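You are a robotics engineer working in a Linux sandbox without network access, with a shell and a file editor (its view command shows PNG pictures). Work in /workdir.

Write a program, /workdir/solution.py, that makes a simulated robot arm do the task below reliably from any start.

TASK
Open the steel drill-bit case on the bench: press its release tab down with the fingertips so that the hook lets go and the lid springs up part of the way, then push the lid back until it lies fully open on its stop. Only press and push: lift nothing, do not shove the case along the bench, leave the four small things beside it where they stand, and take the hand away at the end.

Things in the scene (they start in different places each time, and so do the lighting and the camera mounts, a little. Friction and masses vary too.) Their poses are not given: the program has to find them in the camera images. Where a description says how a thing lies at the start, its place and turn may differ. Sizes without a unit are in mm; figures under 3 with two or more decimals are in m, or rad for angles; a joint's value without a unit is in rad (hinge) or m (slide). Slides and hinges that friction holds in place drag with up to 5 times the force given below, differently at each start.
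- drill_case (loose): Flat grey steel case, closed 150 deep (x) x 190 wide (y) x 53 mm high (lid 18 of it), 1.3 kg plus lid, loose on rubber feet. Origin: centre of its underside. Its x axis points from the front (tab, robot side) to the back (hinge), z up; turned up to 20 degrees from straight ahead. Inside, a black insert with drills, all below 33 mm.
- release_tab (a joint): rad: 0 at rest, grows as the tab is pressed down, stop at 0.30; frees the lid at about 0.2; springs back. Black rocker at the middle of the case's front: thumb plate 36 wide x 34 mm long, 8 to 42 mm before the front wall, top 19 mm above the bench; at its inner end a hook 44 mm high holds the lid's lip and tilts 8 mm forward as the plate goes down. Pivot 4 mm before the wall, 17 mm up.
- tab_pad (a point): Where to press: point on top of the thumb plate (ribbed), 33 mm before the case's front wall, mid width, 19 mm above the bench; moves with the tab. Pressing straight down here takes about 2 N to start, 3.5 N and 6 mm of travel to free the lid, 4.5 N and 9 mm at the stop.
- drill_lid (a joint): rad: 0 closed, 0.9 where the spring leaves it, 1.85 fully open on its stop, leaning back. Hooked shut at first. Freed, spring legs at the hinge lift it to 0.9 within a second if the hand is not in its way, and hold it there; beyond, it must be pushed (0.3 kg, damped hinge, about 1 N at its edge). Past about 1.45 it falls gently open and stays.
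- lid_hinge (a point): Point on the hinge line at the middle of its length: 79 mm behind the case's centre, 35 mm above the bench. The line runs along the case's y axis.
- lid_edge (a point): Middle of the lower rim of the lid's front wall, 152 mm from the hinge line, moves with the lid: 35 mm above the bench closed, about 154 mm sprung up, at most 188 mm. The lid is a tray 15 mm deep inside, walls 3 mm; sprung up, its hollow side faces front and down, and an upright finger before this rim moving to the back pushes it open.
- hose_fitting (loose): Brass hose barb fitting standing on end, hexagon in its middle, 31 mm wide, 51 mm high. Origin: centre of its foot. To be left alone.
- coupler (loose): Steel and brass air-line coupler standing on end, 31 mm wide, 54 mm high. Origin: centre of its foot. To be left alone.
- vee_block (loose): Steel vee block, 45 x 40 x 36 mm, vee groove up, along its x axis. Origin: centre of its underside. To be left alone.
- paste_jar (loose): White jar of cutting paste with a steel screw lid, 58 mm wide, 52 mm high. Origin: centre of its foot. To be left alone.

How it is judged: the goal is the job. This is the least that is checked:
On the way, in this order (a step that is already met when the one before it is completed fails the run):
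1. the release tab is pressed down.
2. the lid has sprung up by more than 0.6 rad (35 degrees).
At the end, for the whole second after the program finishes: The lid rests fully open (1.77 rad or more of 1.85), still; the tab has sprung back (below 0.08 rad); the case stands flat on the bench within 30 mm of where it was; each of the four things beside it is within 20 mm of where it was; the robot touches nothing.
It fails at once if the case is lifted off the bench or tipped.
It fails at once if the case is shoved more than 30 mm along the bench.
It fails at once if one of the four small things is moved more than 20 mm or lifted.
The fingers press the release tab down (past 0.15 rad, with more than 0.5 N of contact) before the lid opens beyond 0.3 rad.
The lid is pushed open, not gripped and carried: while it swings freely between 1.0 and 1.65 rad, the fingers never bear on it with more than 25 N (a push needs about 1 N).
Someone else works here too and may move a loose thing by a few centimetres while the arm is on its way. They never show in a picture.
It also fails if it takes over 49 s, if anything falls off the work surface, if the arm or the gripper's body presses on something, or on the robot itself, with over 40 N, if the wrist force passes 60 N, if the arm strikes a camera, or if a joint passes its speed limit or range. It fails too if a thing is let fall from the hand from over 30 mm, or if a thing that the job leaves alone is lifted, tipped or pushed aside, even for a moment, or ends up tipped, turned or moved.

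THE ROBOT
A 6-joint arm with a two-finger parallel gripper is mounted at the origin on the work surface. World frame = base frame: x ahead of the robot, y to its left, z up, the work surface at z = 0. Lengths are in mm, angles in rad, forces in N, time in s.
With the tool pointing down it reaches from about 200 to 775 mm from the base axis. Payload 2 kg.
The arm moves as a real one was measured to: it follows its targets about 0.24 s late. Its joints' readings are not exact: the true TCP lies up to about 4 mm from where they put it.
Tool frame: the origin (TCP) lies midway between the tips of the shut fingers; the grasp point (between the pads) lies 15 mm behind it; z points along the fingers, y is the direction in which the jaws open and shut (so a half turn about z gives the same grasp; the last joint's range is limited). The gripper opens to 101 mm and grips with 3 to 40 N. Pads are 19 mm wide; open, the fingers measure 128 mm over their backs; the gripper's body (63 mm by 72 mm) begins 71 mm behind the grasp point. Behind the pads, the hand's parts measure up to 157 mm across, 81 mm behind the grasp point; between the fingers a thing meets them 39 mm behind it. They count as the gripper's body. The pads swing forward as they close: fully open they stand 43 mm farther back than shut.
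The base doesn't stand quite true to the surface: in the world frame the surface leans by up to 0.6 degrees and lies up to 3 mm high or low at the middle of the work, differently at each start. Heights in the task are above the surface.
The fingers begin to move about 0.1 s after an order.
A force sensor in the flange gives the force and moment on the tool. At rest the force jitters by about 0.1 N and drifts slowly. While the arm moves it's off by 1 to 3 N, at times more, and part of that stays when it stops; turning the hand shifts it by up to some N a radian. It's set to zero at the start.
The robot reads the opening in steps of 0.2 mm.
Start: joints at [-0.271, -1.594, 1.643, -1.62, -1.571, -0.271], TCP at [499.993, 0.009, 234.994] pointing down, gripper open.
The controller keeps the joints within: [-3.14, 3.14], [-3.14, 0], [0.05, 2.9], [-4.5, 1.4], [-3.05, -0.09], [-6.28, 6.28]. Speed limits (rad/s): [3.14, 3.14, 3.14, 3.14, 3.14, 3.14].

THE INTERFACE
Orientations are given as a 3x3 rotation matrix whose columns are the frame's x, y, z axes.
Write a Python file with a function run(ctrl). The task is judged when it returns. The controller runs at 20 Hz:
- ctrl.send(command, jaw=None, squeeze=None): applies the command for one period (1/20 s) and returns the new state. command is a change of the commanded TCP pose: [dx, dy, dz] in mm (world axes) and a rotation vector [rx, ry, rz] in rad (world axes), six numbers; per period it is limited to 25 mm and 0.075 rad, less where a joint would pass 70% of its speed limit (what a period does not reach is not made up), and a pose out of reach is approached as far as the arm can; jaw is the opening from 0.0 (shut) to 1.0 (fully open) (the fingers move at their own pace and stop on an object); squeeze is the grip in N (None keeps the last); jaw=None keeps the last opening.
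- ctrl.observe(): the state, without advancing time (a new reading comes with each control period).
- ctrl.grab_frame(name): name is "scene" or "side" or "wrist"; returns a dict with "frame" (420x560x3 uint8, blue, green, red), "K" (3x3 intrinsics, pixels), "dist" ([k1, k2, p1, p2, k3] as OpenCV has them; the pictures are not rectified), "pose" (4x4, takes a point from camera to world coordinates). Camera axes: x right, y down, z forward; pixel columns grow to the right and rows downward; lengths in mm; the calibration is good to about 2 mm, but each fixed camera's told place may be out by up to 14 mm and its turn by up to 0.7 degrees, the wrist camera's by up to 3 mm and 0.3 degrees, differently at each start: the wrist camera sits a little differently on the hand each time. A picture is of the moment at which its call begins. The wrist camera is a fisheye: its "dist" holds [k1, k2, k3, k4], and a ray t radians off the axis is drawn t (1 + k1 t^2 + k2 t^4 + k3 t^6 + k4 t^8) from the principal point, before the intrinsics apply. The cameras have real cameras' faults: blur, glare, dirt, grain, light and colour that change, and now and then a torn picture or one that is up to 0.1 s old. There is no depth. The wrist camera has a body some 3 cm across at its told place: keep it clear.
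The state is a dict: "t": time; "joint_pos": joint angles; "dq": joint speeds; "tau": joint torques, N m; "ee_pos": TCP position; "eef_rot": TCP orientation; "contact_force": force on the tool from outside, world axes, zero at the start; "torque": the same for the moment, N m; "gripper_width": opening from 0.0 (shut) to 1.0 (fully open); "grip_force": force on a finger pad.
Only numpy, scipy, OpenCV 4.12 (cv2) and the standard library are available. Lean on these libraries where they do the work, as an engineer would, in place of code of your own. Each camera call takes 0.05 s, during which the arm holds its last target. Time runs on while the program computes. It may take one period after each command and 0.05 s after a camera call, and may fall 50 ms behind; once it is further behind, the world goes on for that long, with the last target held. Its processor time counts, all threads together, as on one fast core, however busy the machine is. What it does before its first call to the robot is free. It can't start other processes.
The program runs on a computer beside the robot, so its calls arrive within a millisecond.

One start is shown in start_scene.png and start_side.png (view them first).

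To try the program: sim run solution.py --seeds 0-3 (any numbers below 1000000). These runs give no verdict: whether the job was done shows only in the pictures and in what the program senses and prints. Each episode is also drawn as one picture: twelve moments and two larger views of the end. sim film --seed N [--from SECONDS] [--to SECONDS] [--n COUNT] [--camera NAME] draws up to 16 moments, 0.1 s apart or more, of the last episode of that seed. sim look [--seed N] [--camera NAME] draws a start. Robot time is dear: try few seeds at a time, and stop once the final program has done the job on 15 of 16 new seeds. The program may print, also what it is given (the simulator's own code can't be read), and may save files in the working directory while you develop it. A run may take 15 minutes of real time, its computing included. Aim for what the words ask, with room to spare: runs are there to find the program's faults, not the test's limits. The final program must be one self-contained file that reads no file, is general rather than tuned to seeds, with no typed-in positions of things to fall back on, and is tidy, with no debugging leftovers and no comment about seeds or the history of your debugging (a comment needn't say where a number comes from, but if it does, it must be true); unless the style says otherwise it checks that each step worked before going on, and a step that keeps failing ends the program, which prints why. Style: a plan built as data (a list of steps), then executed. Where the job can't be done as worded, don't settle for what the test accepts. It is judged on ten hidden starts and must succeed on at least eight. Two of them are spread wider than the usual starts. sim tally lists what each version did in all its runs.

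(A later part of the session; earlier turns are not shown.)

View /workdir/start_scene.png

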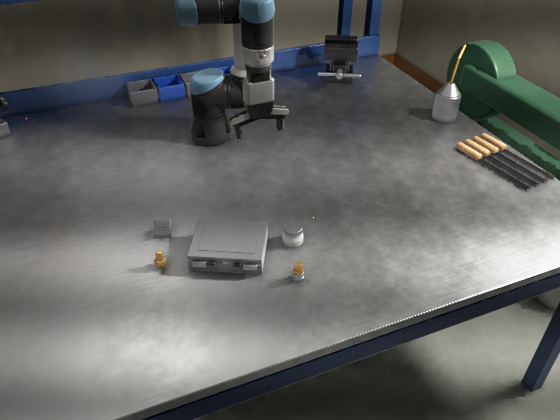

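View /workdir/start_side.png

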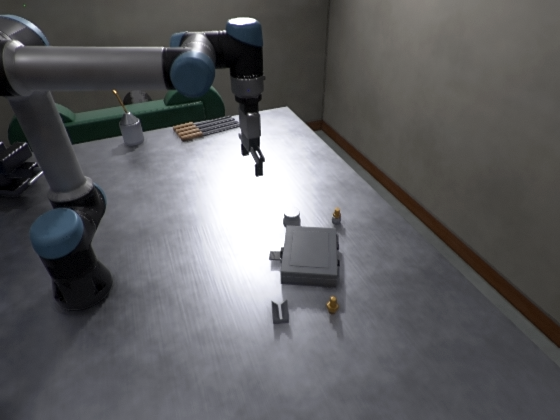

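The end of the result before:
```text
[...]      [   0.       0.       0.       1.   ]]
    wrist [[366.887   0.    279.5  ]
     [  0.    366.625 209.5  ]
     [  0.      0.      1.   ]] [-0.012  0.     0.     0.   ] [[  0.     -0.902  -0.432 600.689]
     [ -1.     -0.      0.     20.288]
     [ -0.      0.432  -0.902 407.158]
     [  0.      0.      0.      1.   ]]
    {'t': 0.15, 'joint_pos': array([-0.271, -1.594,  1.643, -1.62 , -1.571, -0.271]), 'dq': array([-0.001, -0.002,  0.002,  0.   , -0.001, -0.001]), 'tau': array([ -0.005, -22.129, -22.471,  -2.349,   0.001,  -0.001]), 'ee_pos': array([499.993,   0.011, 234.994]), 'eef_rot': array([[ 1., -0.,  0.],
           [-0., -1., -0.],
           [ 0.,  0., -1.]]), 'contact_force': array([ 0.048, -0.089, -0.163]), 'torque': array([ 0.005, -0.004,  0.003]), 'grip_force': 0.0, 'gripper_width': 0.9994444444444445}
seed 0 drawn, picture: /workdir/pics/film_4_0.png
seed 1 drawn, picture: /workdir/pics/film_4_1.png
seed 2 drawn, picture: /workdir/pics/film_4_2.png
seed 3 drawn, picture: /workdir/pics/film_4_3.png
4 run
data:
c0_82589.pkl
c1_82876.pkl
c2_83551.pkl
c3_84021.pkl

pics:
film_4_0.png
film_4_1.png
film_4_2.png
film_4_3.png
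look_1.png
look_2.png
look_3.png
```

```bash
cd /workdir; cat > v.py <<'E'
import pickle,glob,cv2,numpy as np
rows=[]
for p in sorted(glob.glob('data/c*')):
    d=pickle.load(open(p,'rb'))
    rows.append(np.hstack([d[i][1]['frame'] for i in (3,4,5)]))
cv2.imwrite('m.png',np.vstack(rows))
E
python3 v.py
```

View /workdir/m.png

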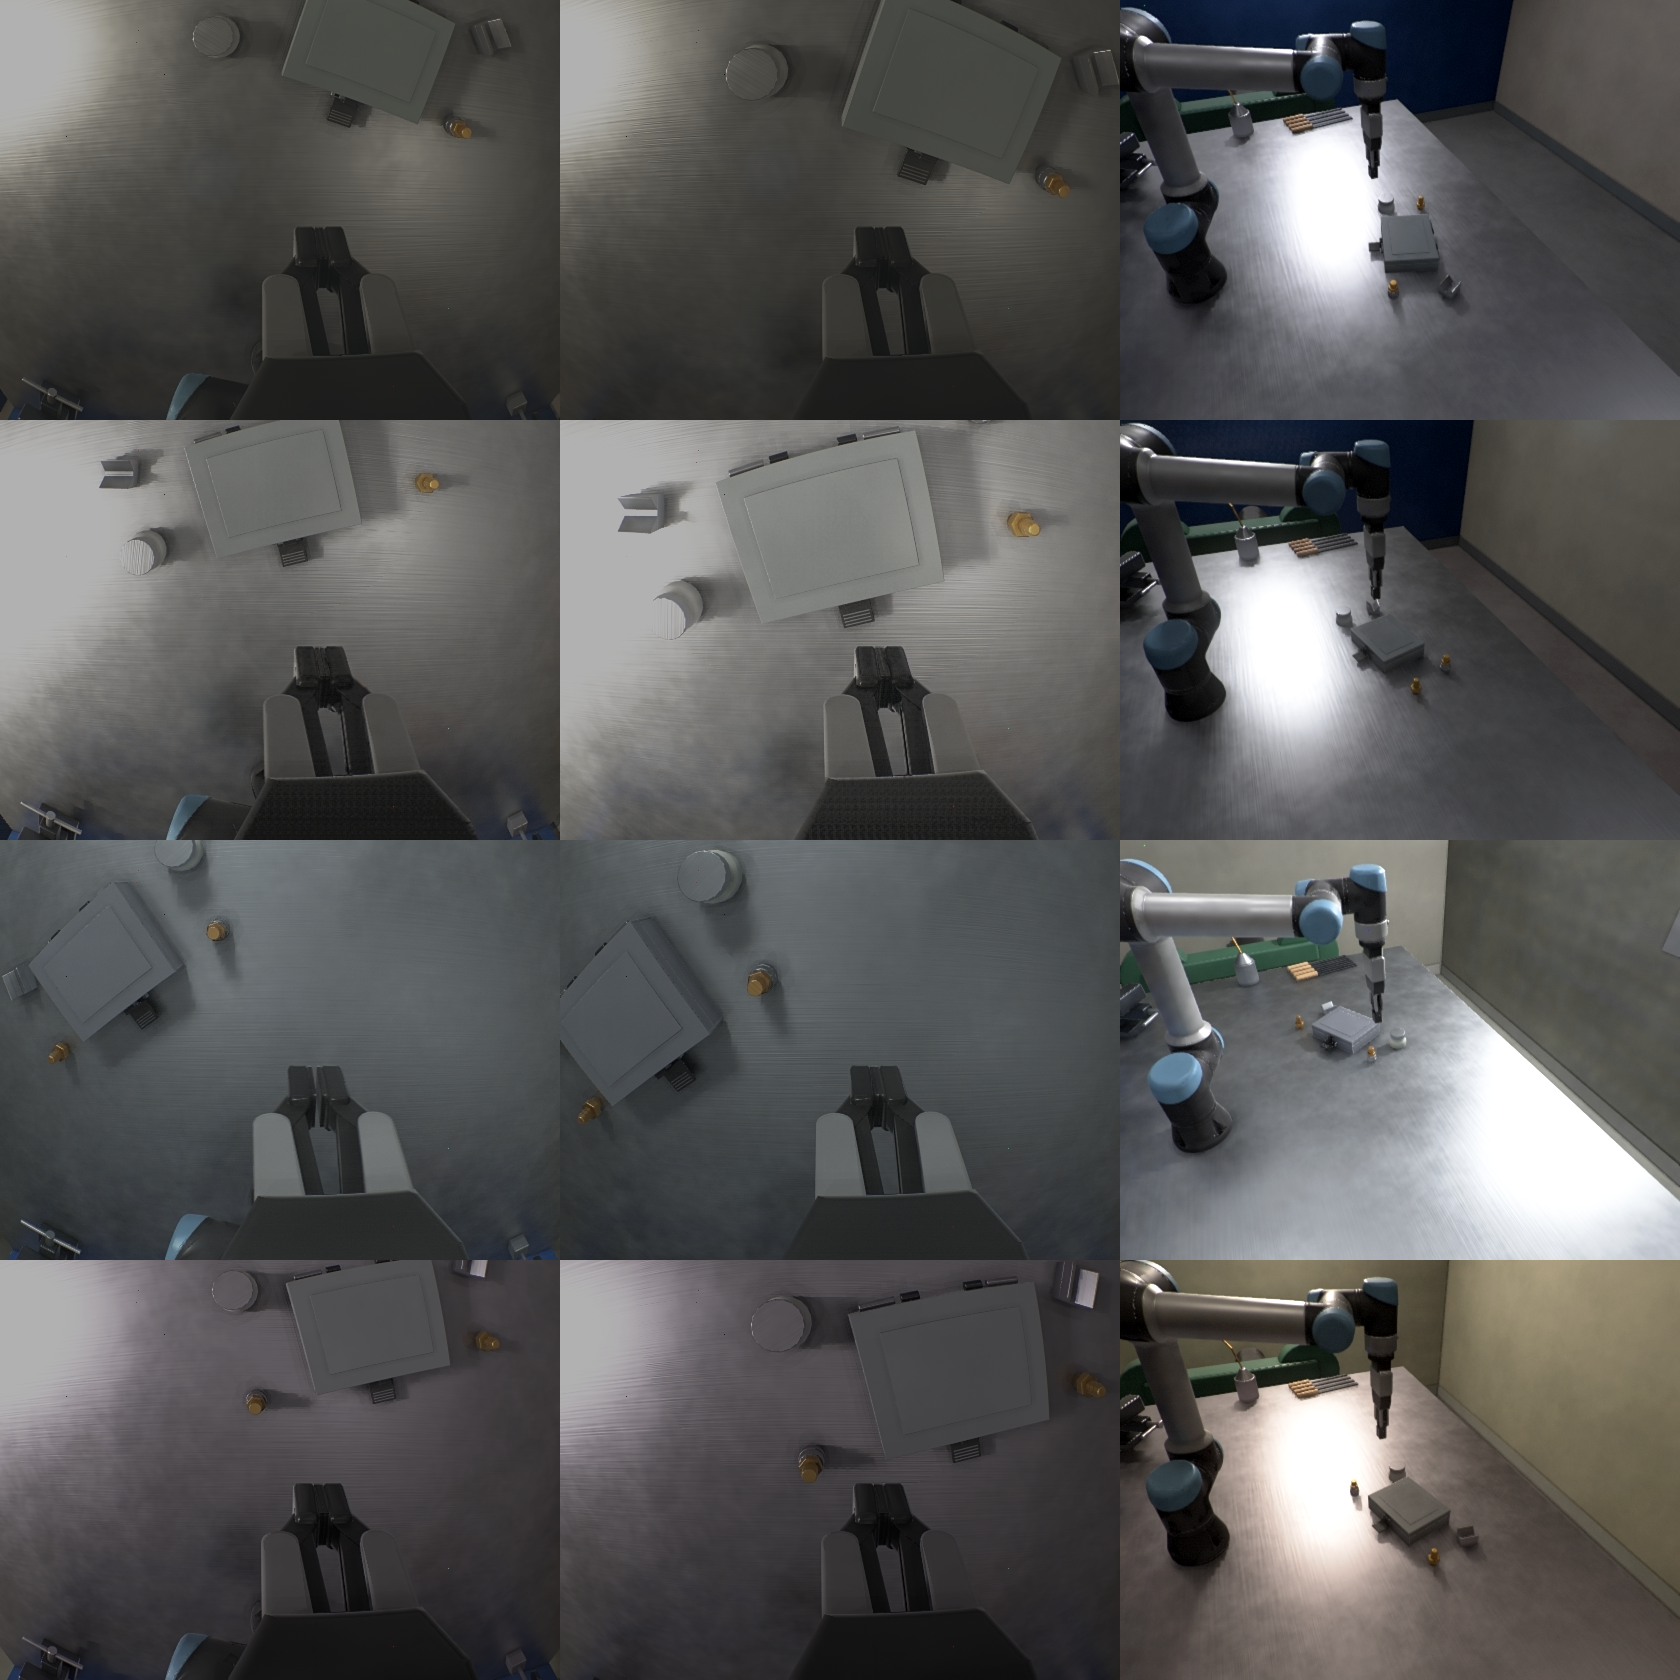

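```bash
cd /workdir; for s in $(seq 10 29); do sim look --seed $s --camera wrist; done > looks.txt; cat > v.py <<'E'
import cv2,numpy as np
ps=[l.split()[-1] for l in open('looks.txt')]
im=[cv2.resize(cv2.imread(p),(420,315),interpolation=cv2.INTER_AREA) for p in ps]
cv2.imwrite('m.png',np.vstack([np.hstack(im[i:i+4]) for i in range(0,20,4)]))
import pickle,glob
def proj(f,P):
    T=np.array(f['pose']);c=(P-T[:3,3])@T[:3,:3]
    r=np.hypot(c[...,0],c[...,1]);t=np.arctan2(r,c[...,2]);k=f['dist']
    d=t*(1+k[0]*t**2+k[1]*t**4)/np.maximum(r,1e-9);K=f['K']
    return np.stack([K[0][0]*c[...,0]*d+K[0][2],K[1][1]*c[...,1]*d+K[1][2]],-1).astype(np.float32)
o=[]
for p,c in zip(sorted(glob.glob('data/c*')),[(620,-120),(590,20),(500,270),(600,-100)]):
    f=pickle.load(open(p,'rb'))[4][1]
    X,Y=np.meshgrid(c[0]+np.arange(180,-180,-.5),c[1]+np.arange(180,-180,-.5),indexing='ij')
    m=proj(f,np.stack([X,Y,0*X+53],-1))
    t=cv2.remap(f['frame'],m,None,cv2.INTER_CUBIC)
    o.append(cv2.normalize(t,None,0,255,cv2.NORM_MINMAX))
cv2.imwrite('m2.png',np.vstack([np.hstack(o[:2]),np.hstack(o[2:])]))
E
python3 v.py
```

View /workdir/m.png

View /workdir/m2.png

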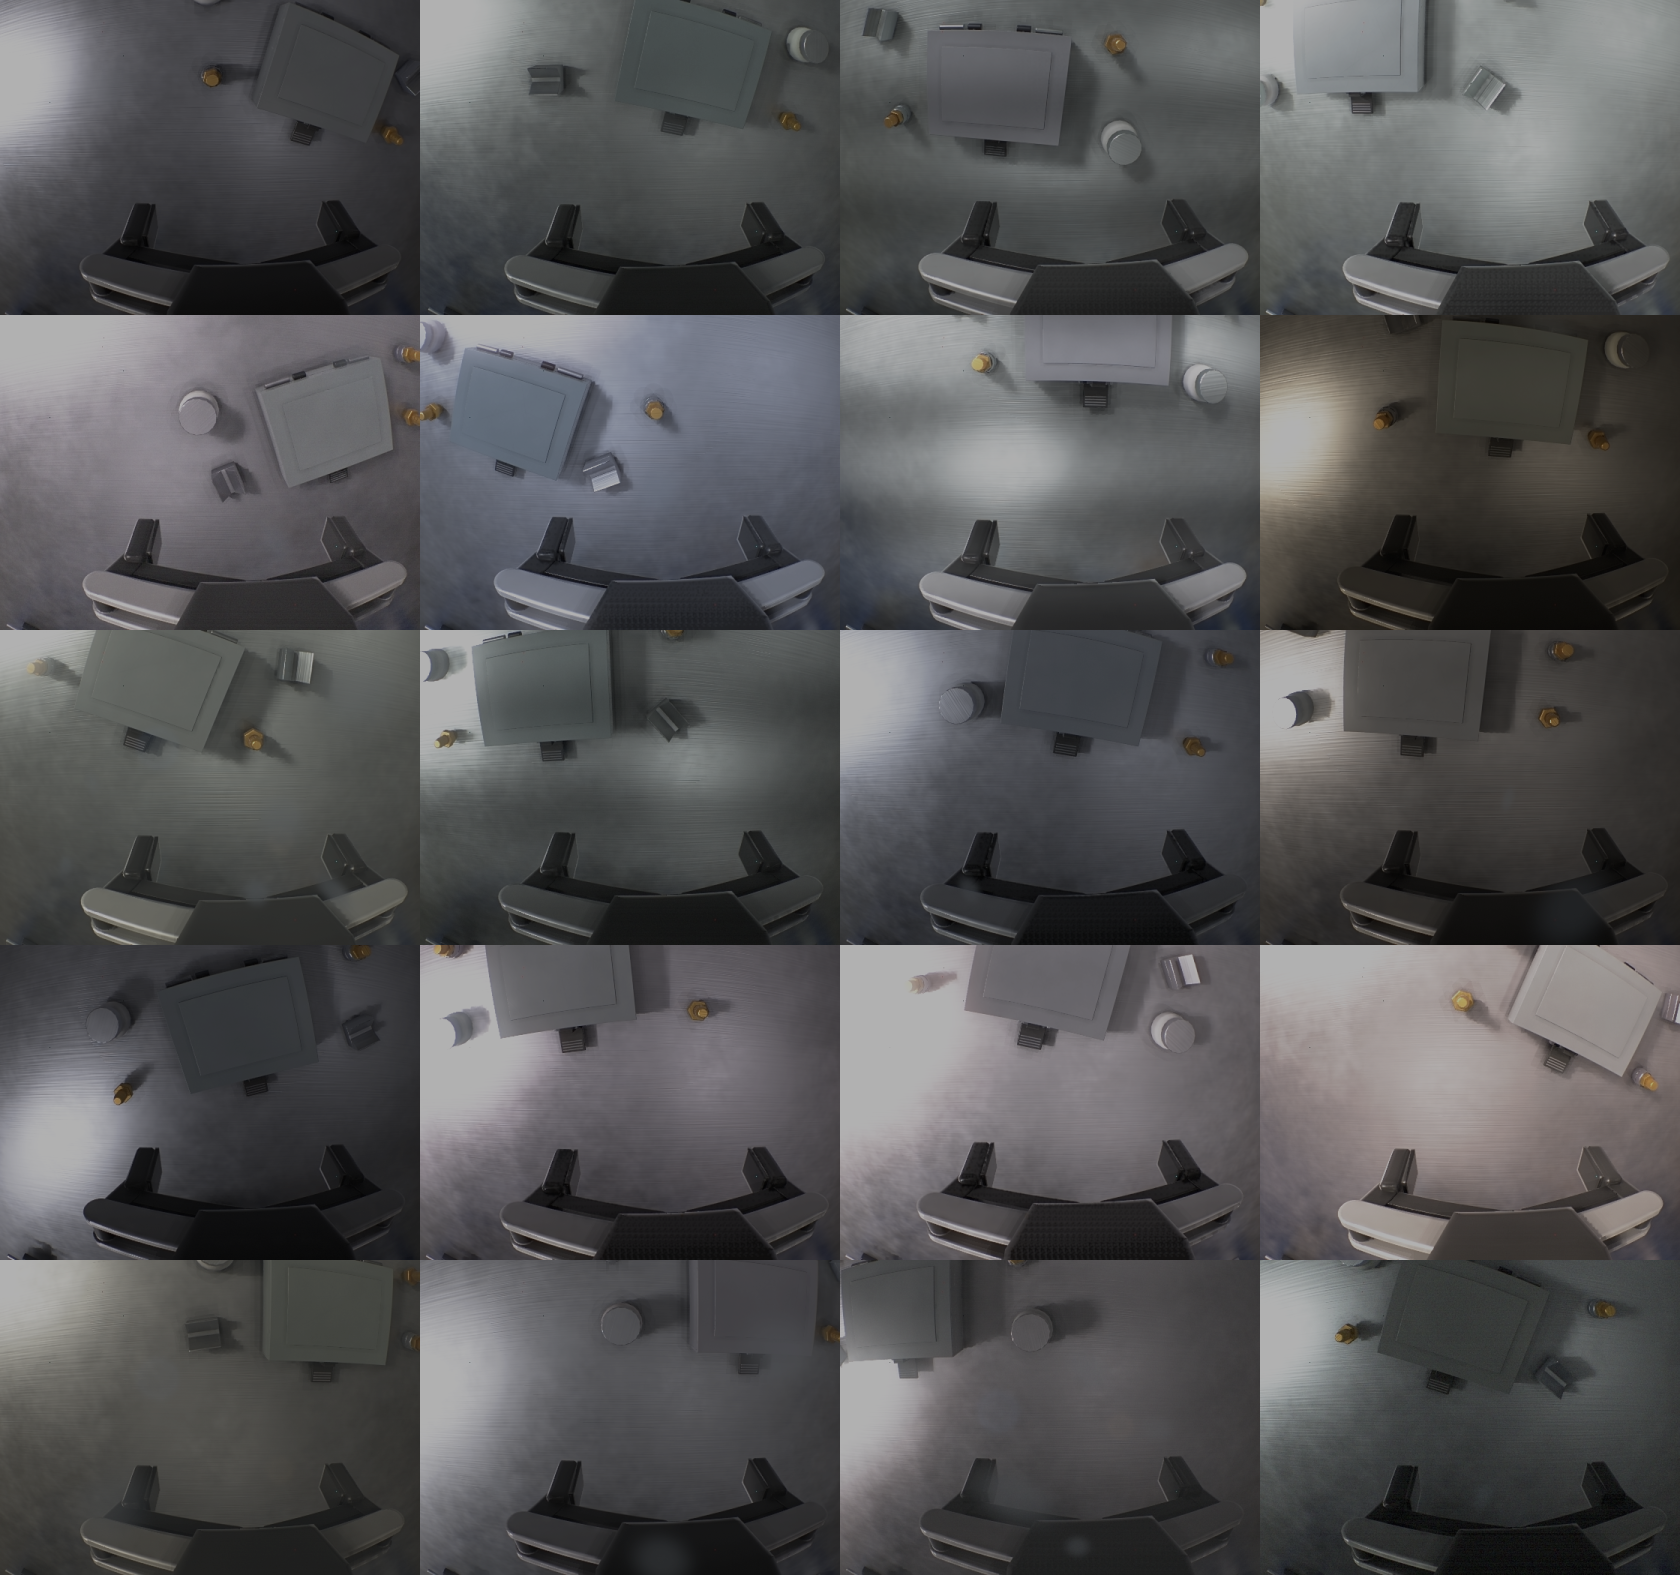

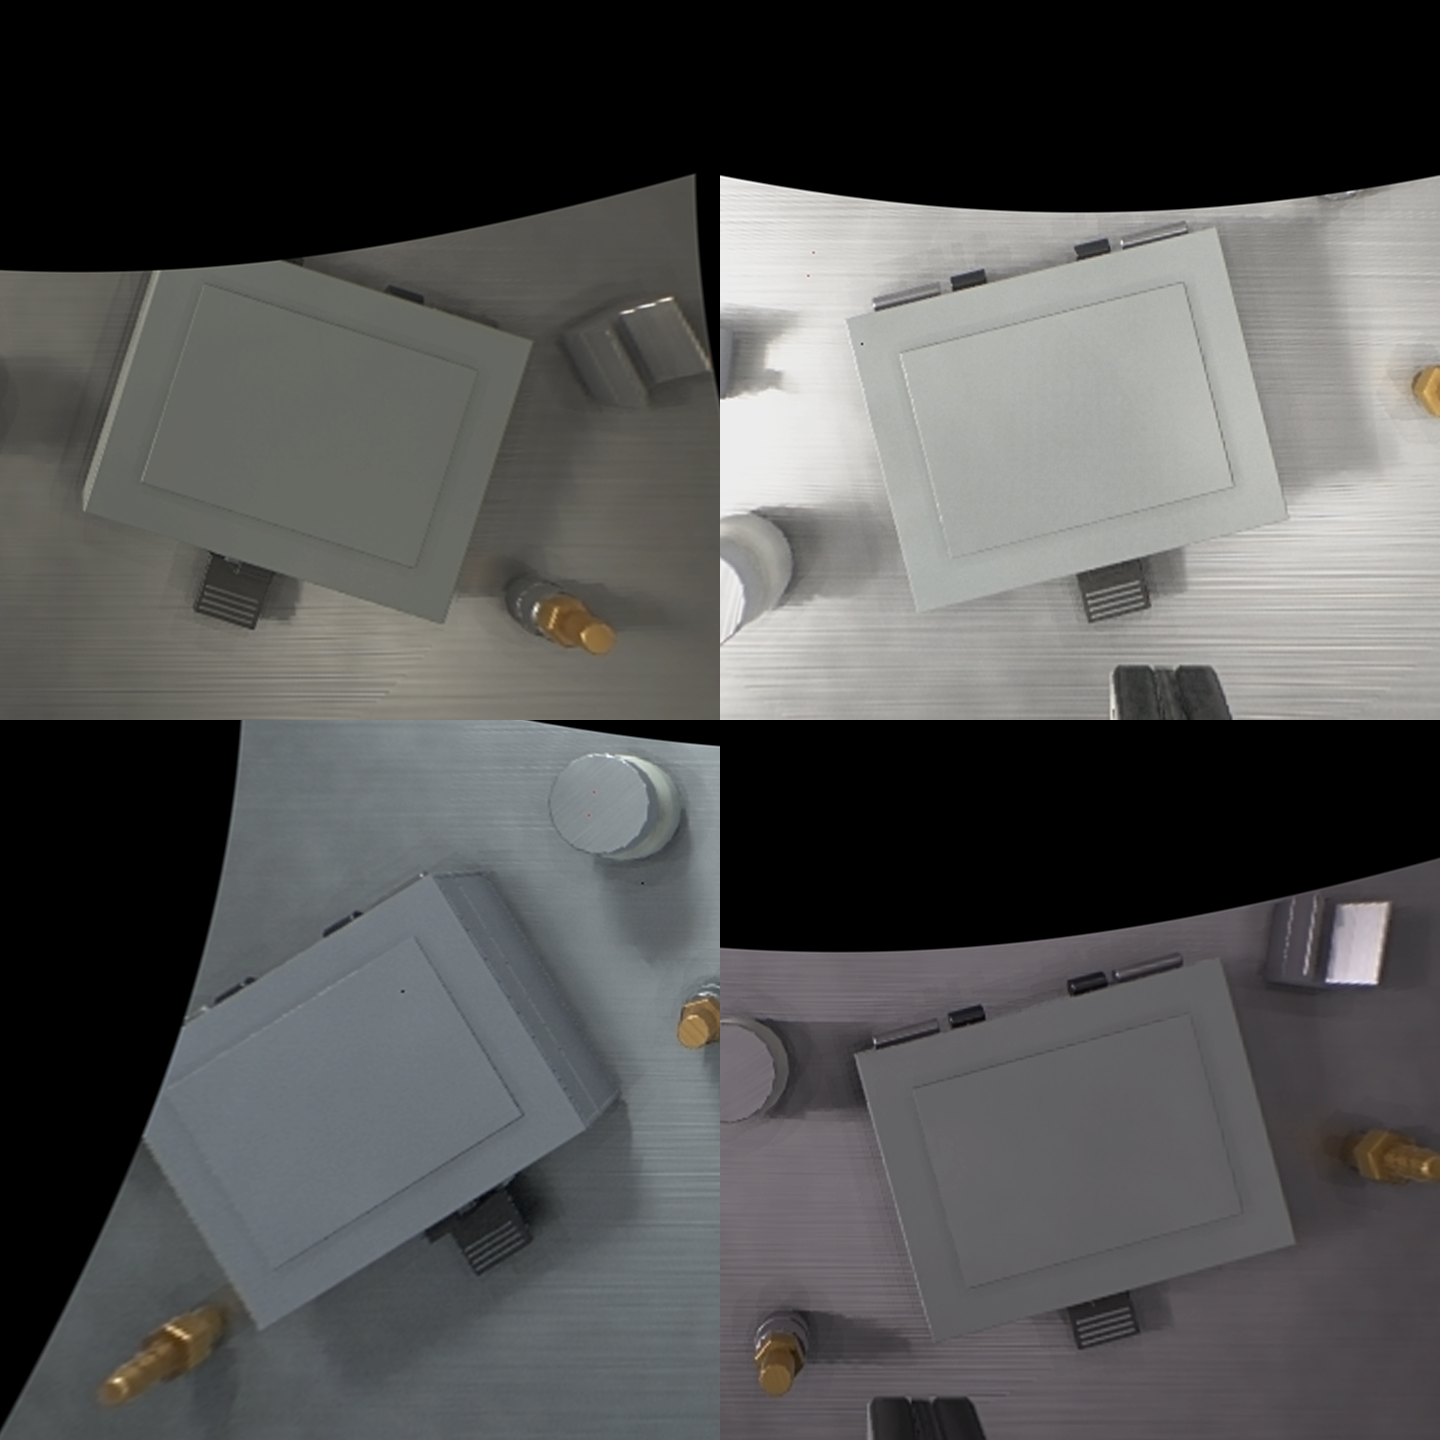

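```bash
cd /workdir; cat > vis.py <<'E'
from dataclasses import dataclass, replace

import cv2
import numpy as np
from scipy.ndimage import gaussian_filter1d
from scipy.optimize import least_squares
from scipy.spatial.transform import Rotation

cv2.setNumThreads(1)

# The case in its own frame (mm, rad).
HALF_X, HALF_Y, TOP_Z = 75.0, 95.0, 53.0
PANEL_X, PANEL_Y, PANEL_Z = 53.0, 73.0, 54.0    # raised panel on the lid, measured in pictures
HINGE = np.array([79.0, 0.0, 35.0])
TAB_Z = 19.0

# Outline of the shut hand in the wrist picture, with a margin (pixels).
HAND_OUTLINE = np.array([[278, 216], [358, 216], [402, 268], [425, 342], [495, 420],
                         [205, 420], [243, 345], [243, 268]], np.int32)


@dataclass(frozen=True)
class CasePose:
    x: float
    y: float
    z: float
    yaw: float

    @property
    def rot(self):
        return Rotation.from_euler("z", self.yaw).as_matrix()

    def to_world(self, points):
        return np.asarray(points, float) @ self.rot.T + (self.x, self.y, self.z)


class View:
    """A wrist picture in log brightness, which makes contrast independent of the light."""

    def __init__(self, shot):
        self.K = np.asarray(shot["K"], float)
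        self.dist = np.asarray(shot["dist"], float)
        self.pose = np.asarray(shot["pose"], float)
        self.image = np.log(shot["frame"].astype(np.float32) + 10.0)
        self.usable = np.zeros(self.image.shape[:2], np.uint8)
        self.usable[3:-3, 3:-3] = 1
        cv2.fillPoly(self.usable, [HAND_OUTLINE], 0)

    def project(self, points):
        cam = (points.reshape(-1, 3) - self.pose[:3, 3]) @ self.pose[:3, :3]
        flat = cam[:, :2] / np.maximum(cam[:, 2:], 1.0)
        pixels = cv2.fisheye.distortPoints(flat[None], self.K, self.dist[:4])
        return pixels.reshape(points.shape[:-1] + (2,))

    def sample(self, pixels):
        """Colours at a 2-D array of pixel places, and which of them can be used."""
        pixels = pixels.astype(np.float32)
        return (cv2.remap(self.image, pixels, None, cv2.INTER_LINEAR, borderMode=cv2.BORDER_REPLICATE),
                cv2.remap(self.usable, pixels, None, cv2.INTER_NEAREST))


def rectangle(x0, x1, half_y, z):
    corners = np.array([[x0, -half_y, z], [x0, half_y, z], [x1, half_y, z], [x1, -half_y, z]])
    return list(zip(corners, np.roll(corners, -1, axis=0)))


def split(edges, length=24.0):
    """Cut edges into short pieces, as an array (piece, end, xyz)."""
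    pieces = []
    for a, b in edges:
        cuts = np.linspace(a, b, max(1, round(np.linalg.norm(b - a) / length)) + 1)
        pieces += zip(cuts[:-1], cuts[1:])
    return np.array(pieces)


LID_TOP = split(rectangle(-HALF_X, HALF_X, HALF_Y, TOP_Z) + rectangle(-PANEL_X, PANEL_X, PANEL_Y, PANEL_Z))


def search_case(view, centre, radius, yaws, count):
    """Likeliest poses of the closed case near centre: a template search in a top view."""
    cell = 2.0
    half = int((radius + 130.0) / cell)
    axis = np.arange(-half, half + 1) * cell
    gx, gy = np.meshgrid(centre[0] + axis, centre[1] + axis)
    top, usable = view.sample(view.project(np.dstack([gx, gy, np.full_like(gx, TOP_Z)])))
    top = cv2.GaussianBlur(top, (0, 0), 0.6)
    size = top.shape[:2]

    def shifted(image, dx, dy):
        return np.roll(image, (-round(dy / cell), -round(dx / cell)), (0, 1))

    found = []
    for yaw in yaws:
        turn = cv2.getRotationMatrix2D((half, half), np.degrees(yaw), 1.0)
        image, seen = cv2.warpAffine(top, turn, size), cv2.warpAffine(usable, turn, size, flags=cv2.INTER_NEAREST)
        seen = cv2.erode(seen, np.ones((3, 3), np.uint8)).astype(np.float32)
        score = 0.0
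        for along_y in (True, False):
            window = (lambda across, along: (across, along)) if along_y else (lambda across, along: (along, across))
            slope = cv2.blur(cv2.Sobel(image, cv2.CV_32F, *window(1, 0), ksize=1), window(1, 9))
            power = cv2.transform(slope * slope, np.ones((1, 3), np.float32)) * seen
            strength = cv2.sqrt(power)
            # An edge of the case has the smooth lid on one side; the brushed bench has not.
            clutter = cv2.blur(strength, window(5, 9))
            clutter = np.minimum(shifted(clutter, *window(10, 0)), shifted(clutter, *window(-10, 0)))
            edge = power / (power + (2.0 * clutter + 0.015) ** 2)
            edge = cv2.dilate(edge, np.ones(window(1, 2), np.uint8)) if False else edge
            edge = cv2.blur(edge, window(3, 1)) - cv2.blur(edge, window(13, 1))
            for box in ((HALF_X, HALF_Y), (PANEL_X, PANEL_Y)):
                offset, reach = window(*box)
                side = cv2.blur(edge, window(1, int(2 * reach / cell) | 1))
                score = score + shifted(side, *window(offset, 0)) + shifted(side, *window(-offset, 0))
        margin = int(100 / cell)
        _, best, _, place = cv2.minMaxLoc(score[margin:-margin, margin:-margin])
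        x, y = (cv2.invertAffineTransform(turn) @ (place[0] + margin, place[1] + margin, 1.0) - half) * cell + centre
        found.append((best, CasePose(x, y, 0.0, yaw)))
    found.sort(key=lambda item: -item[0])
    poses = []
    for _, pose in found:
        if all(np.hypot(pose.x - p.x, pose.y - p.y) > 6.0 or abs(pose.yaw - p.yaw) > 0.1 for p in poses):
            poses.append(pose)
    return poses[:count]


STEP = 0.5      # pixels between samples across an edge


def edge_profiles(view, pieces, reach):
    """Edge strength across each piece (world frame), out to reach pixels on either side."""
    along = np.linspace(0.08, 0.92, 12)[None, :, None]
    pixels = view.project(pieces[:, :1] * (1 - along) + pieces[:, 1:] * along)
    tangent = pixels[:, -1] - pixels[:, 0]
    normal = tangent[:, ::-1] * (1, -1) / (np.linalg.norm(tangent, axis=1, keepdims=True) + 1e-9)
    offsets = np.arange(-reach, reach + STEP / 2, STEP)
    grid = pixels[:, :, None] + offsets[None, None, :, None] * normal[:, None, None]
    colours, usable = view.sample(grid.reshape(-1, len(offsets), 2))
    profile = colours.reshape(grid.shape[:3] + (3,)).mean(axis=1)
    slope = gaussian_filter1d(profile, 0.6 / STEP, axis=1, order=1, mode="nearest") / STEP
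    strength = np.sqrt(gaussian_filter1d((slope ** 2).sum(axis=2), 0.8 / STEP, axis=1))
    seen = usable.reshape(grid.shape[:3])[:, :, len(offsets) // 2].all(axis=1)
    clutter = np.percentile(strength, 25, axis=1)[:, None]
    return offsets, strength / (clutter + 0.001), normal, seen


def fit_case(view, pose):
    """Refine a pose on the lid's edges. Returns it with the share of edge pieces that agree."""
    middles = LID_TOP.mean(axis=1)
    for window in (4.0, 2.5, 1.5, 1.5):
        offsets, strength, normal, seen = edge_profiles(view, pose.to_world(LID_TOP), 9.0)
        is_peak = (strength >= np.roll(strength, 1, 1)) & (strength > np.roll(strength, -1, 1))
        merit = is_peak * np.log1p(strength) * np.exp(-0.5 * (offsets / window) ** 2)
        pick = merit.argmax(axis=1)
        good = seen & (strength[np.arange(len(pick)), pick] > 2.5)
        if good.sum() < 8:
            return pose, 0.0
        goal = view.project(pose.to_world(middles)) + offsets[pick, None] * normal

        def misfit(p):
            gap = ((view.project(CasePose(*p).to_world(middles)) - goal) * normal).sum(axis=1)
            return np.append(gap[good], p[2] / 6.0)

        fit = least_squares(misfit, (pose.x, pose.y, pose.z, pose.yaw), loss="cauchy", f_scale=window / 2.5,
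                            x_scale=(1, 1, 1, 0.01), xtol=1e-5, ftol=1e-4, max_nfev=12)
        pose = CasePose(*fit.x)
    return pose, (np.abs(fit.fun[:-1]) < 1.2).sum() / max(seen.sum(), 20)
E
cat > t.py <<'E'
import pickle,glob,time,sys
from vis import *
import vis
shots=[]
for p in sorted(glob.glob('data/c*')):
    d=pickle.load(open(p,'rb')); shots+= [d[3][1],d[4][1]]
base=d[2][1]
for l in open('looks.txt'): shots.append(dict(base,frame=cv2.imread(l.split()[-1])))
ims=[]
for s in shots:
    t=time.process_time();v=View(s)
    c=search_case(v,(580,0),330,np.radians(np.arange(-48,49,3)),4);t1=time.process_time()
    r=[fit_case(v,p) for p in c];t2=time.process_time()
    p,q=max(r,key=lambda a:a[1])
    print(np.round([p.x,p.y,p.z,np.degrees(p.yaw)],1),np.round([a[1] for a in r],2),'%.2f %.2f'%(t1-t,t2-t1))
    im=cv2.normalize(s['frame'],None,0,255,cv2.NORM_MINMAX)
    for u in v.project(p.to_world(LID_TOP)).mean(1): cv2.circle(im,tuple(np.round(u).astype(int).tolist()),2,(0,0,255),-1)
    ims.append(im[:260])
cv2.imwrite('m.png',np.vstack([np.hstack(ims[i:i+4]) for i in range(0,28,4)]))
E
OMP_NUM_THREADS=1 python3 t.py
```

View /workdir/m.png

```text
[587.7 -94.4  -2.1 -18.1] [0.94 0.91 0.91 0.21] 0.72 0.13
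[586.9 -95.5  -4.2 -17.5] [1.   1.   0.95 0.52] 0.70 0.18
[560.4  27.5  -0.6  13.7] [0.95 0.95 0.95 0.29] 0.70 0.13
[560.4  26.9   1.8  14. ] [0.88 0.85 0.9  0.25] 0.68 0.18
[ 4.896e+02  2.775e+02 -3.000e-01  3.170e+01] [1.   1.   1.   0.19] 0.67 0.20
[489.8 276.9   1.1  31.5] [0.93 0.93 0.95 0.29] 0.70 0.16
[564.1 -99.3  -5.9  15.6] [0.91 0.91 0.91 0.48] 0.73 0.21
[564.8 -98.6  -2.9  15.3] [0.75 0.79 0.79 0.17] 0.80 0.16
[ 551.8 -154.5   -4.1  -14.8] [1.   0.98 0.98 0.17] 0.68 0.13
[566.9 -67.2  -6.4 -11.2] [0.98 0.89 0.98 0.27] 0.72 0.15
[ 5.341e+02  9.550e+01  4.000e-01 -5.900e+00] [0.98 0.67 0.65 0.21] 0.68 0.16
[606.4 181.7  -1.4  -2.8] [0.91 0.31 0.84 0.38] 0.67 0.15
[ 511.1 -159.6    2.3   20.5] [0.77 0.6  0.6  0.29] 0.72 0.16
[521.  192.7  -1.6 -21.4] [0.79 0.81 0.75 0.35] 0.75 0.18
[ 6.37e+02 -4.39e+01  2.70e+00  3.00e-01] [1.   0.56 0.25 1.  ] 0.77 0.16
[ 5.577e+02 -3.410e+01  4.000e-01 -4.700e+00] [0.88 0.92 0.72 0.15] 0.69 0.15
[589.3  92.5   2.4 -21.7] [0.89 0.92 0.92 0.27] 0.73 0.17
[575.1 143.5  -1.9   1.8] [0.88 0.88 0.64 0.31] 0.68 0.15
[583.3 -20.   -0.   -9.3] [0.84 0.84 0.82 0.33] 0.72 0.14
[583.5  96.8  -1.2  -6.2] [0.84 0.82 0.76 0.32] 0.73 0.13
[540.4 -23.   -4.6  15.6] [0.96 0.96 0.96 0.7 ] 0.67 0.16
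[614.9 114.5   1.7   5.4] [0.86 0.79 0.38 0.17] 0.75 0.18
[616.3  24.4  -2.5 -13.3] [0.93 0.89 0.27 0.23] 0.68 0.15
[ 578.9 -151.8   -2.   -21.7] [0.85 0.85 0.85 0.27] 0.75 0.15
[ 591.7 -153.8   -4.9    1.4] [0.95 0.95 0.27 0.6 ] 0.72 0.14
[ 605.3 -162.7   -3.2    2.5] [0.79 0.64 0.61 0.26] 0.72 0.15
[600.5 248.1  -2.6  -2. ] [0.85 0.62 0.82 0.3 ] 0.73 0.15
[568.8  32.6  -0.8 -18.8] [1.   1.   0.46 0.23] 0.68 0.16
```

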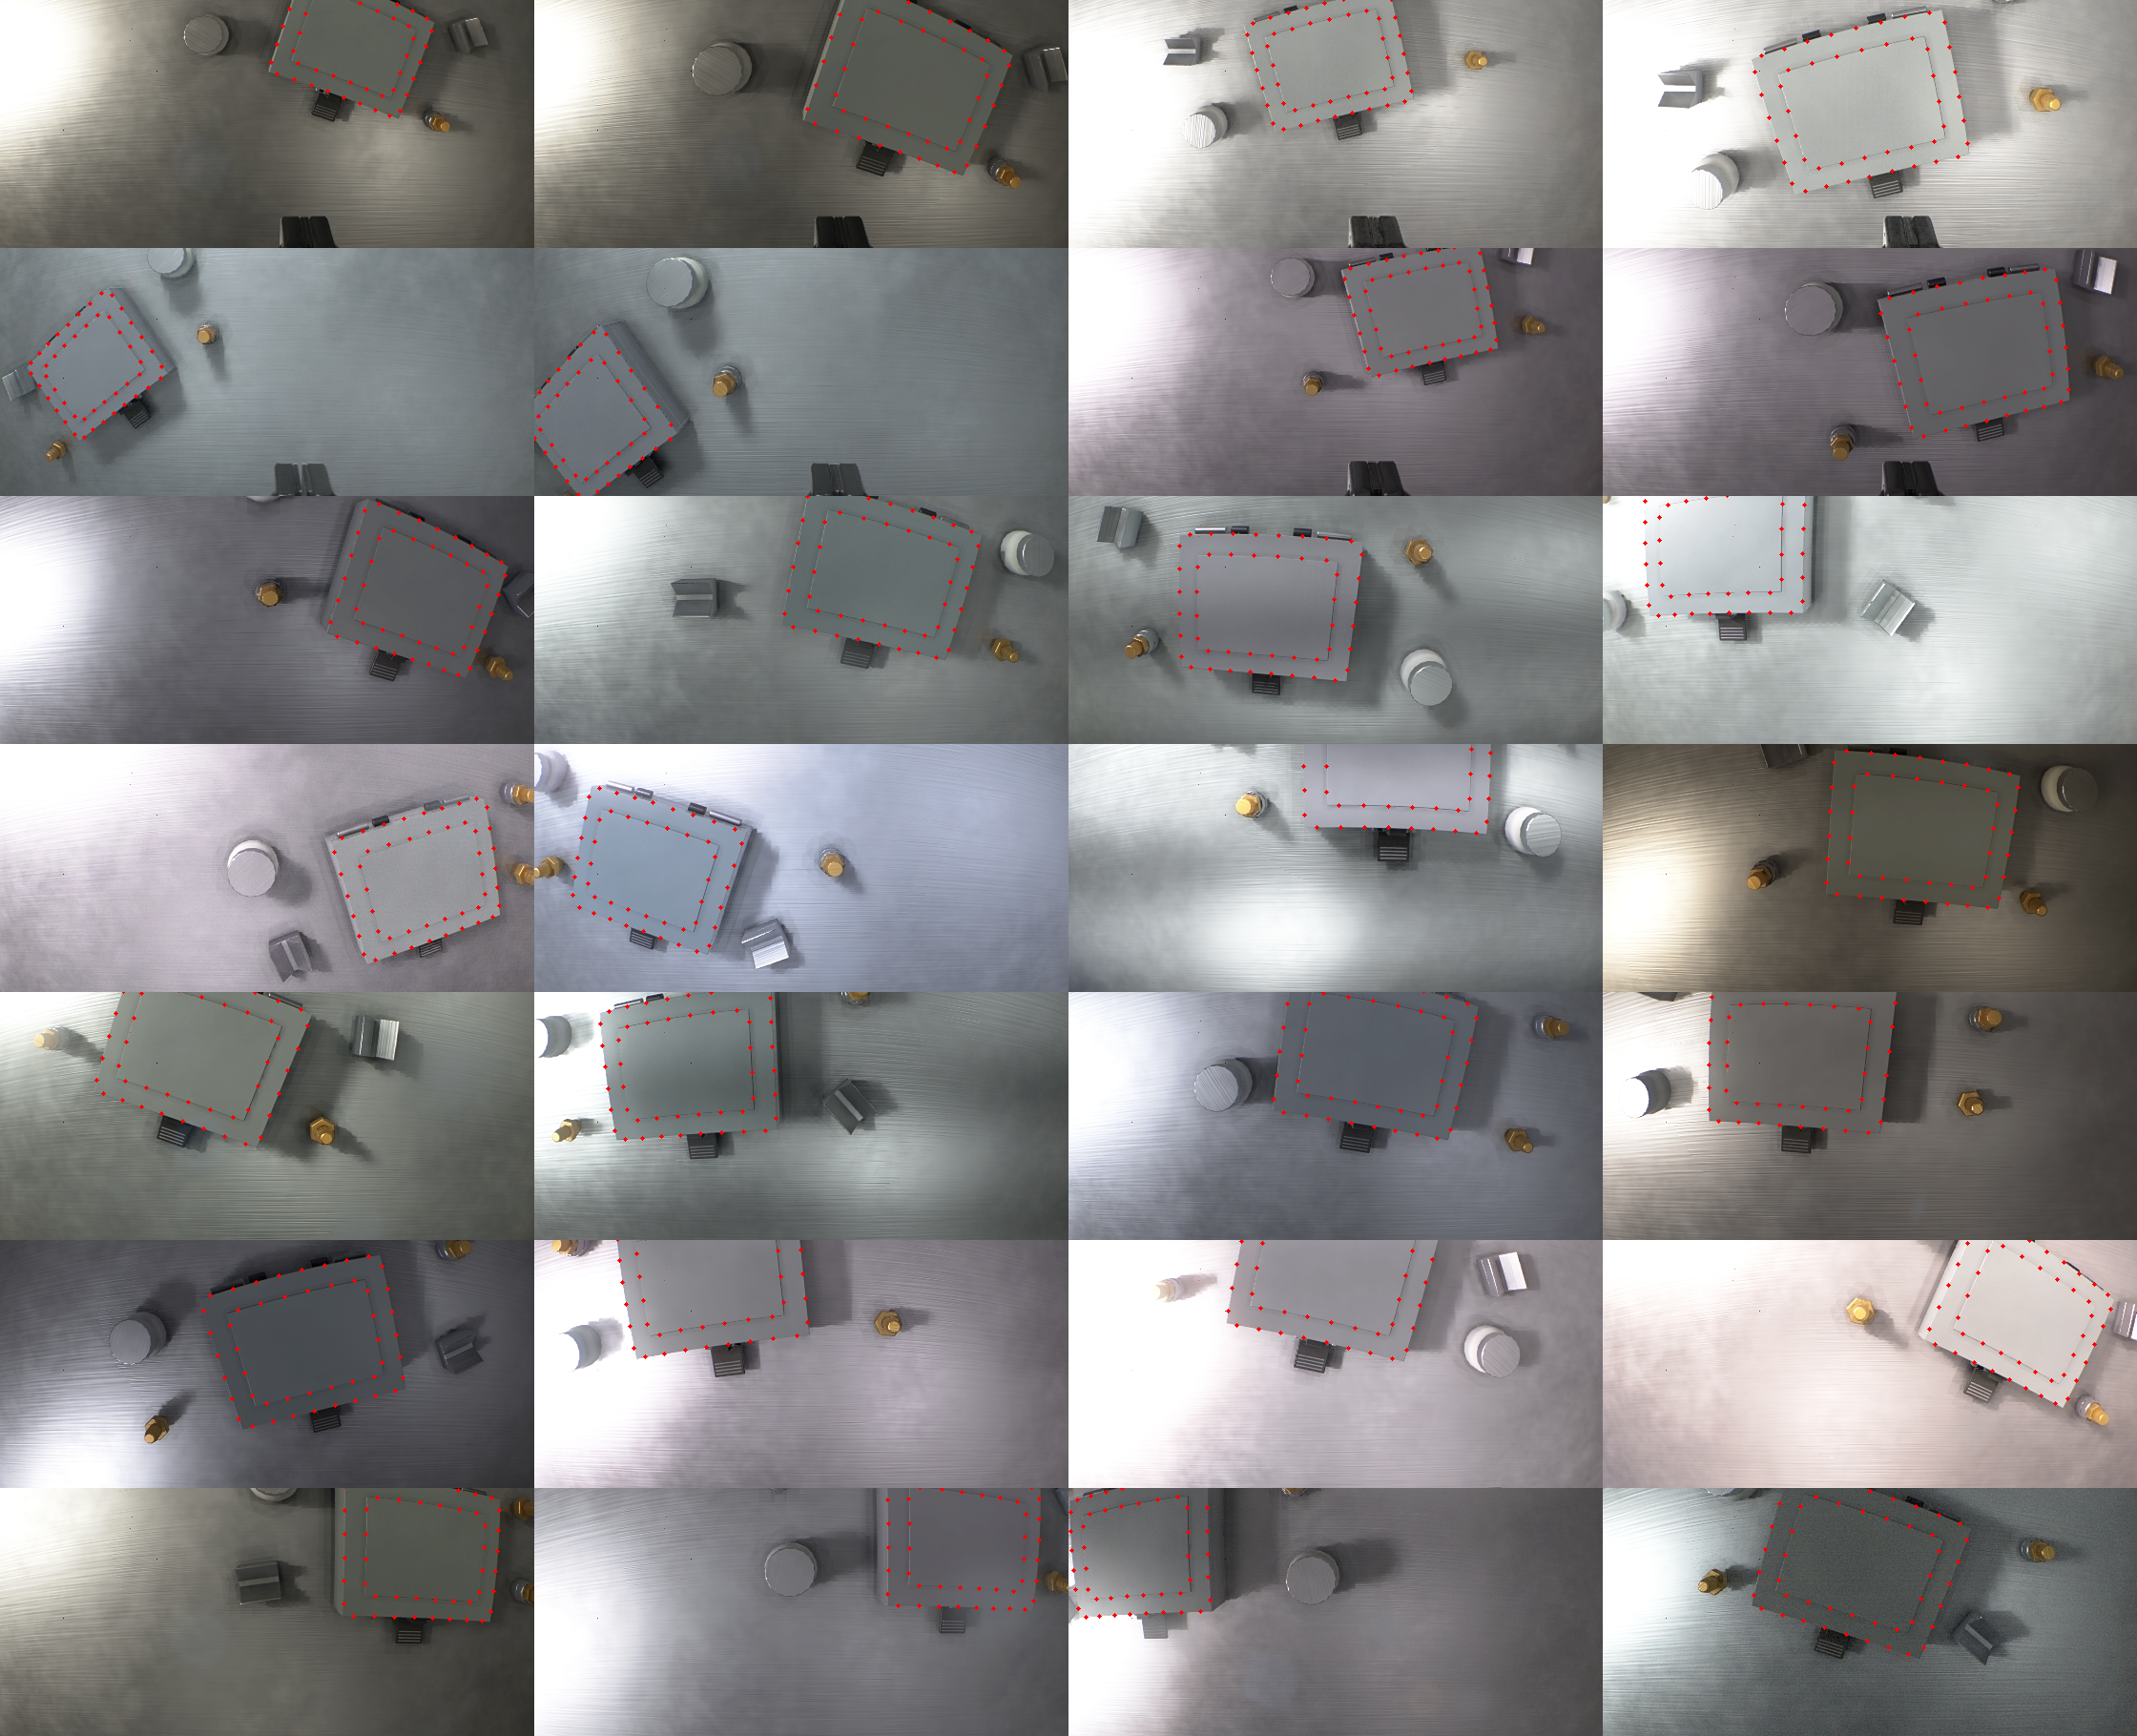

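```bash
cd /workdir; sed -i '/if False else edge/d' vis.py; cp vis.py exp.py; cat >> exp.py <<'E'

import pickle,time
TILT=np.radians(20)
def hand(yaw,tilt=TILT):
    return Rotation.from_euler('z',yaw)*Rotation.from_euler('y',-tilt)*Rotation.from_euler('x',np.pi)
def run(ctrl):
    log=[];shots=[]
    s=ctrl.observe();P=np.array(s['ee_pos']);R=Rotation.from_matrix(s['eef_rot']);tag=''
    def send(p,r):
        nonlocal P,R
        s=ctrl.send([*(p-P),*(r*R.inv()).as_rotvec()],jaw=0.0,squeeze=20);P,R=p,r
        log.append((tag,P,s));return s
    def hold(n):
        for i in range(n): s=send(P,R)
        return s
    def go(p,r=None,v=200,settle=9):
        r=R if r is None else r;p0,r0=P,R;rv=(r*r0.inv()).as_rotvec()
        n=int(max(np.linalg.norm(p-p0)/v,np.linalg.norm(rv)/.6,.2)*30)+1
        for i in range(1,n+1):
            u=.5-.5*np.cos(np.pi*i/n);send(p0+(p-p0)*u,Rotation.from_rotvec(rv*u)*r0)
        if settle: hold(settle)
    def snap(n,cam='wrist'):
        f=ctrl.grab_frame(cam);shots.append((n,f,ctrl.observe()));return f
    try:
        go(np.array([420,0,400.]),hand(0,np.radians(25)))
        v=View(snap('survey'))
        c,q=max((fit_case(v,p) for p in search_case(v,(580,0),330,np.radians(np.arange(-48,49,3)),4)),key=lambda a:a[1]);print(c,q)
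        for z in (220,100,40):
            go(c.to_world([-104,0,z]),hand(c.yaw))
            v=View(snap('z%d'%z))
            c2,q=max((fit_case(v,p) for p in search_case(v,(c.x,c.y),60,c.yaw+np.radians(np.arange(-15,16,3)),3)),key=lambda a:a[1]);print(c2,q)
            assert q>.6
            c=c2
        shots.append(('case',vars(c),None))
        go(c.to_world([-104,0,33]),hand(c.yaw));tag='press'
        f0=np.mean([hold(1)['contact_force'] for i in range(4)],0)
        for i in range(80):
            s=send(P-[0,0,.4],R);snap('p')
            if s['contact_force'][2]-f0[2]>6.5:break
        tag='hold'
        for i in range(12): hold(1);snap('h')
        snap('side','side');tag='up'
        go(c.to_world([-110,0,60]));snap('u60')
        go(c.to_world([-110,0,220]));snap('u220')
        go(c.to_world([-50,0,135]));snap('pre');tag='push'
        for th in np.linspace(.9,1.65,60):
            send(c.to_world(HINGE+[-152*np.cos(th)-35*max(0,1-(th-.9)/.3),0,152*np.sin(th)-20]),R)
        tag='after'
        for i in range(8): hold(3);snap('a')
        go(c.to_world([0,0,230]));snap('end0')
        go(c.to_world([-60,0,260]));snap('end1');snap('side','side')
    finally:
        pickle.dump((log,shots),open('data/e%d.pkl'%(c.x),'wb'))
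E
sim run exp.py --seeds 0-1; ls data
```

```text
seed 0: ran (26.62 s, 0.57 s of it while the program computed)
  peaks (forces smoothed over 0.04 s; joint_speed as a share of its limit): {'wrist_N': 23.28, 'joint_speed': 0.19}
  printed:
    CasePose(x=np.float64(561.9472287520703), y=np.float64(28.62191844924467), z=np.float64(-0.7605010151852386), yaw=np.float64(0.2434350880054909)) 0.8958333333333334
    CasePose(x=np.float64(561.620567481228), y=np.float64(27.175365431199747), z=np.float64(0.0860841218656681), yaw=np.float64(0.245591193532174)) 1.0
    CasePose(x=np.float64(561.5710160108268), y=np.float64(26.13870225241102), z=np.float64(-0.060473076058892815), yaw=np.float64(0.24765432006995533)) 0.868421052631579
    CasePose(x=np.float64(561.5419208917851), y=np.float64(25.811650261649273), z=np.float64(1.1692029144742777), yaw=np.float64(0.24799969678852046)) 0.8214285714285714
seed 1: ran (27.47 s, 0.77 s of it while the program computed)
  peaks (forces smoothed over 0.04 s; joint_speed as a share of its limit): {'wrist_N': 28.06, 'joint_speed': 0.19}
  printed:
    CasePose(x=np.float64(490.6837657439789), y=np.float64(279.7629245254786), z=np.float64(-4.179113141611518), yaw=np.float64(0.5526400259099927)) 0.8541666666666666
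    CasePose(x=np.float64(487.9677113339891), y=np.float64(275.44064298178614), z=np.float64(-2.611033307158174), yaw=np.float64(0.5550448723811903)) 0.8958333333333334
    CasePose(x=np.float64(487.92453485899574), y=np.float64(275.25864754316075), z=np.float64(-1.2171450094561374), yaw=np.float64(0.5541223493245464)) 0.7368421052631579
    CasePose(x=np.float64(488.07250434974367), y=np.float64(275.1726876582931), z=np.float64(-0.3931782136874419), yaw=np.float64(0.5567015695600772)) 0.6428571428571429
seed 0 drawn, picture: /workdir/pics/film_6_0.png
seed 1 drawn, picture: /workdir/pics/film_6_1.png
2 run
c0_82589.pkl
c1_82876.pkl
c2_83551.pkl
c3_84021.pkl
e488.pkl
e561.pkl
```

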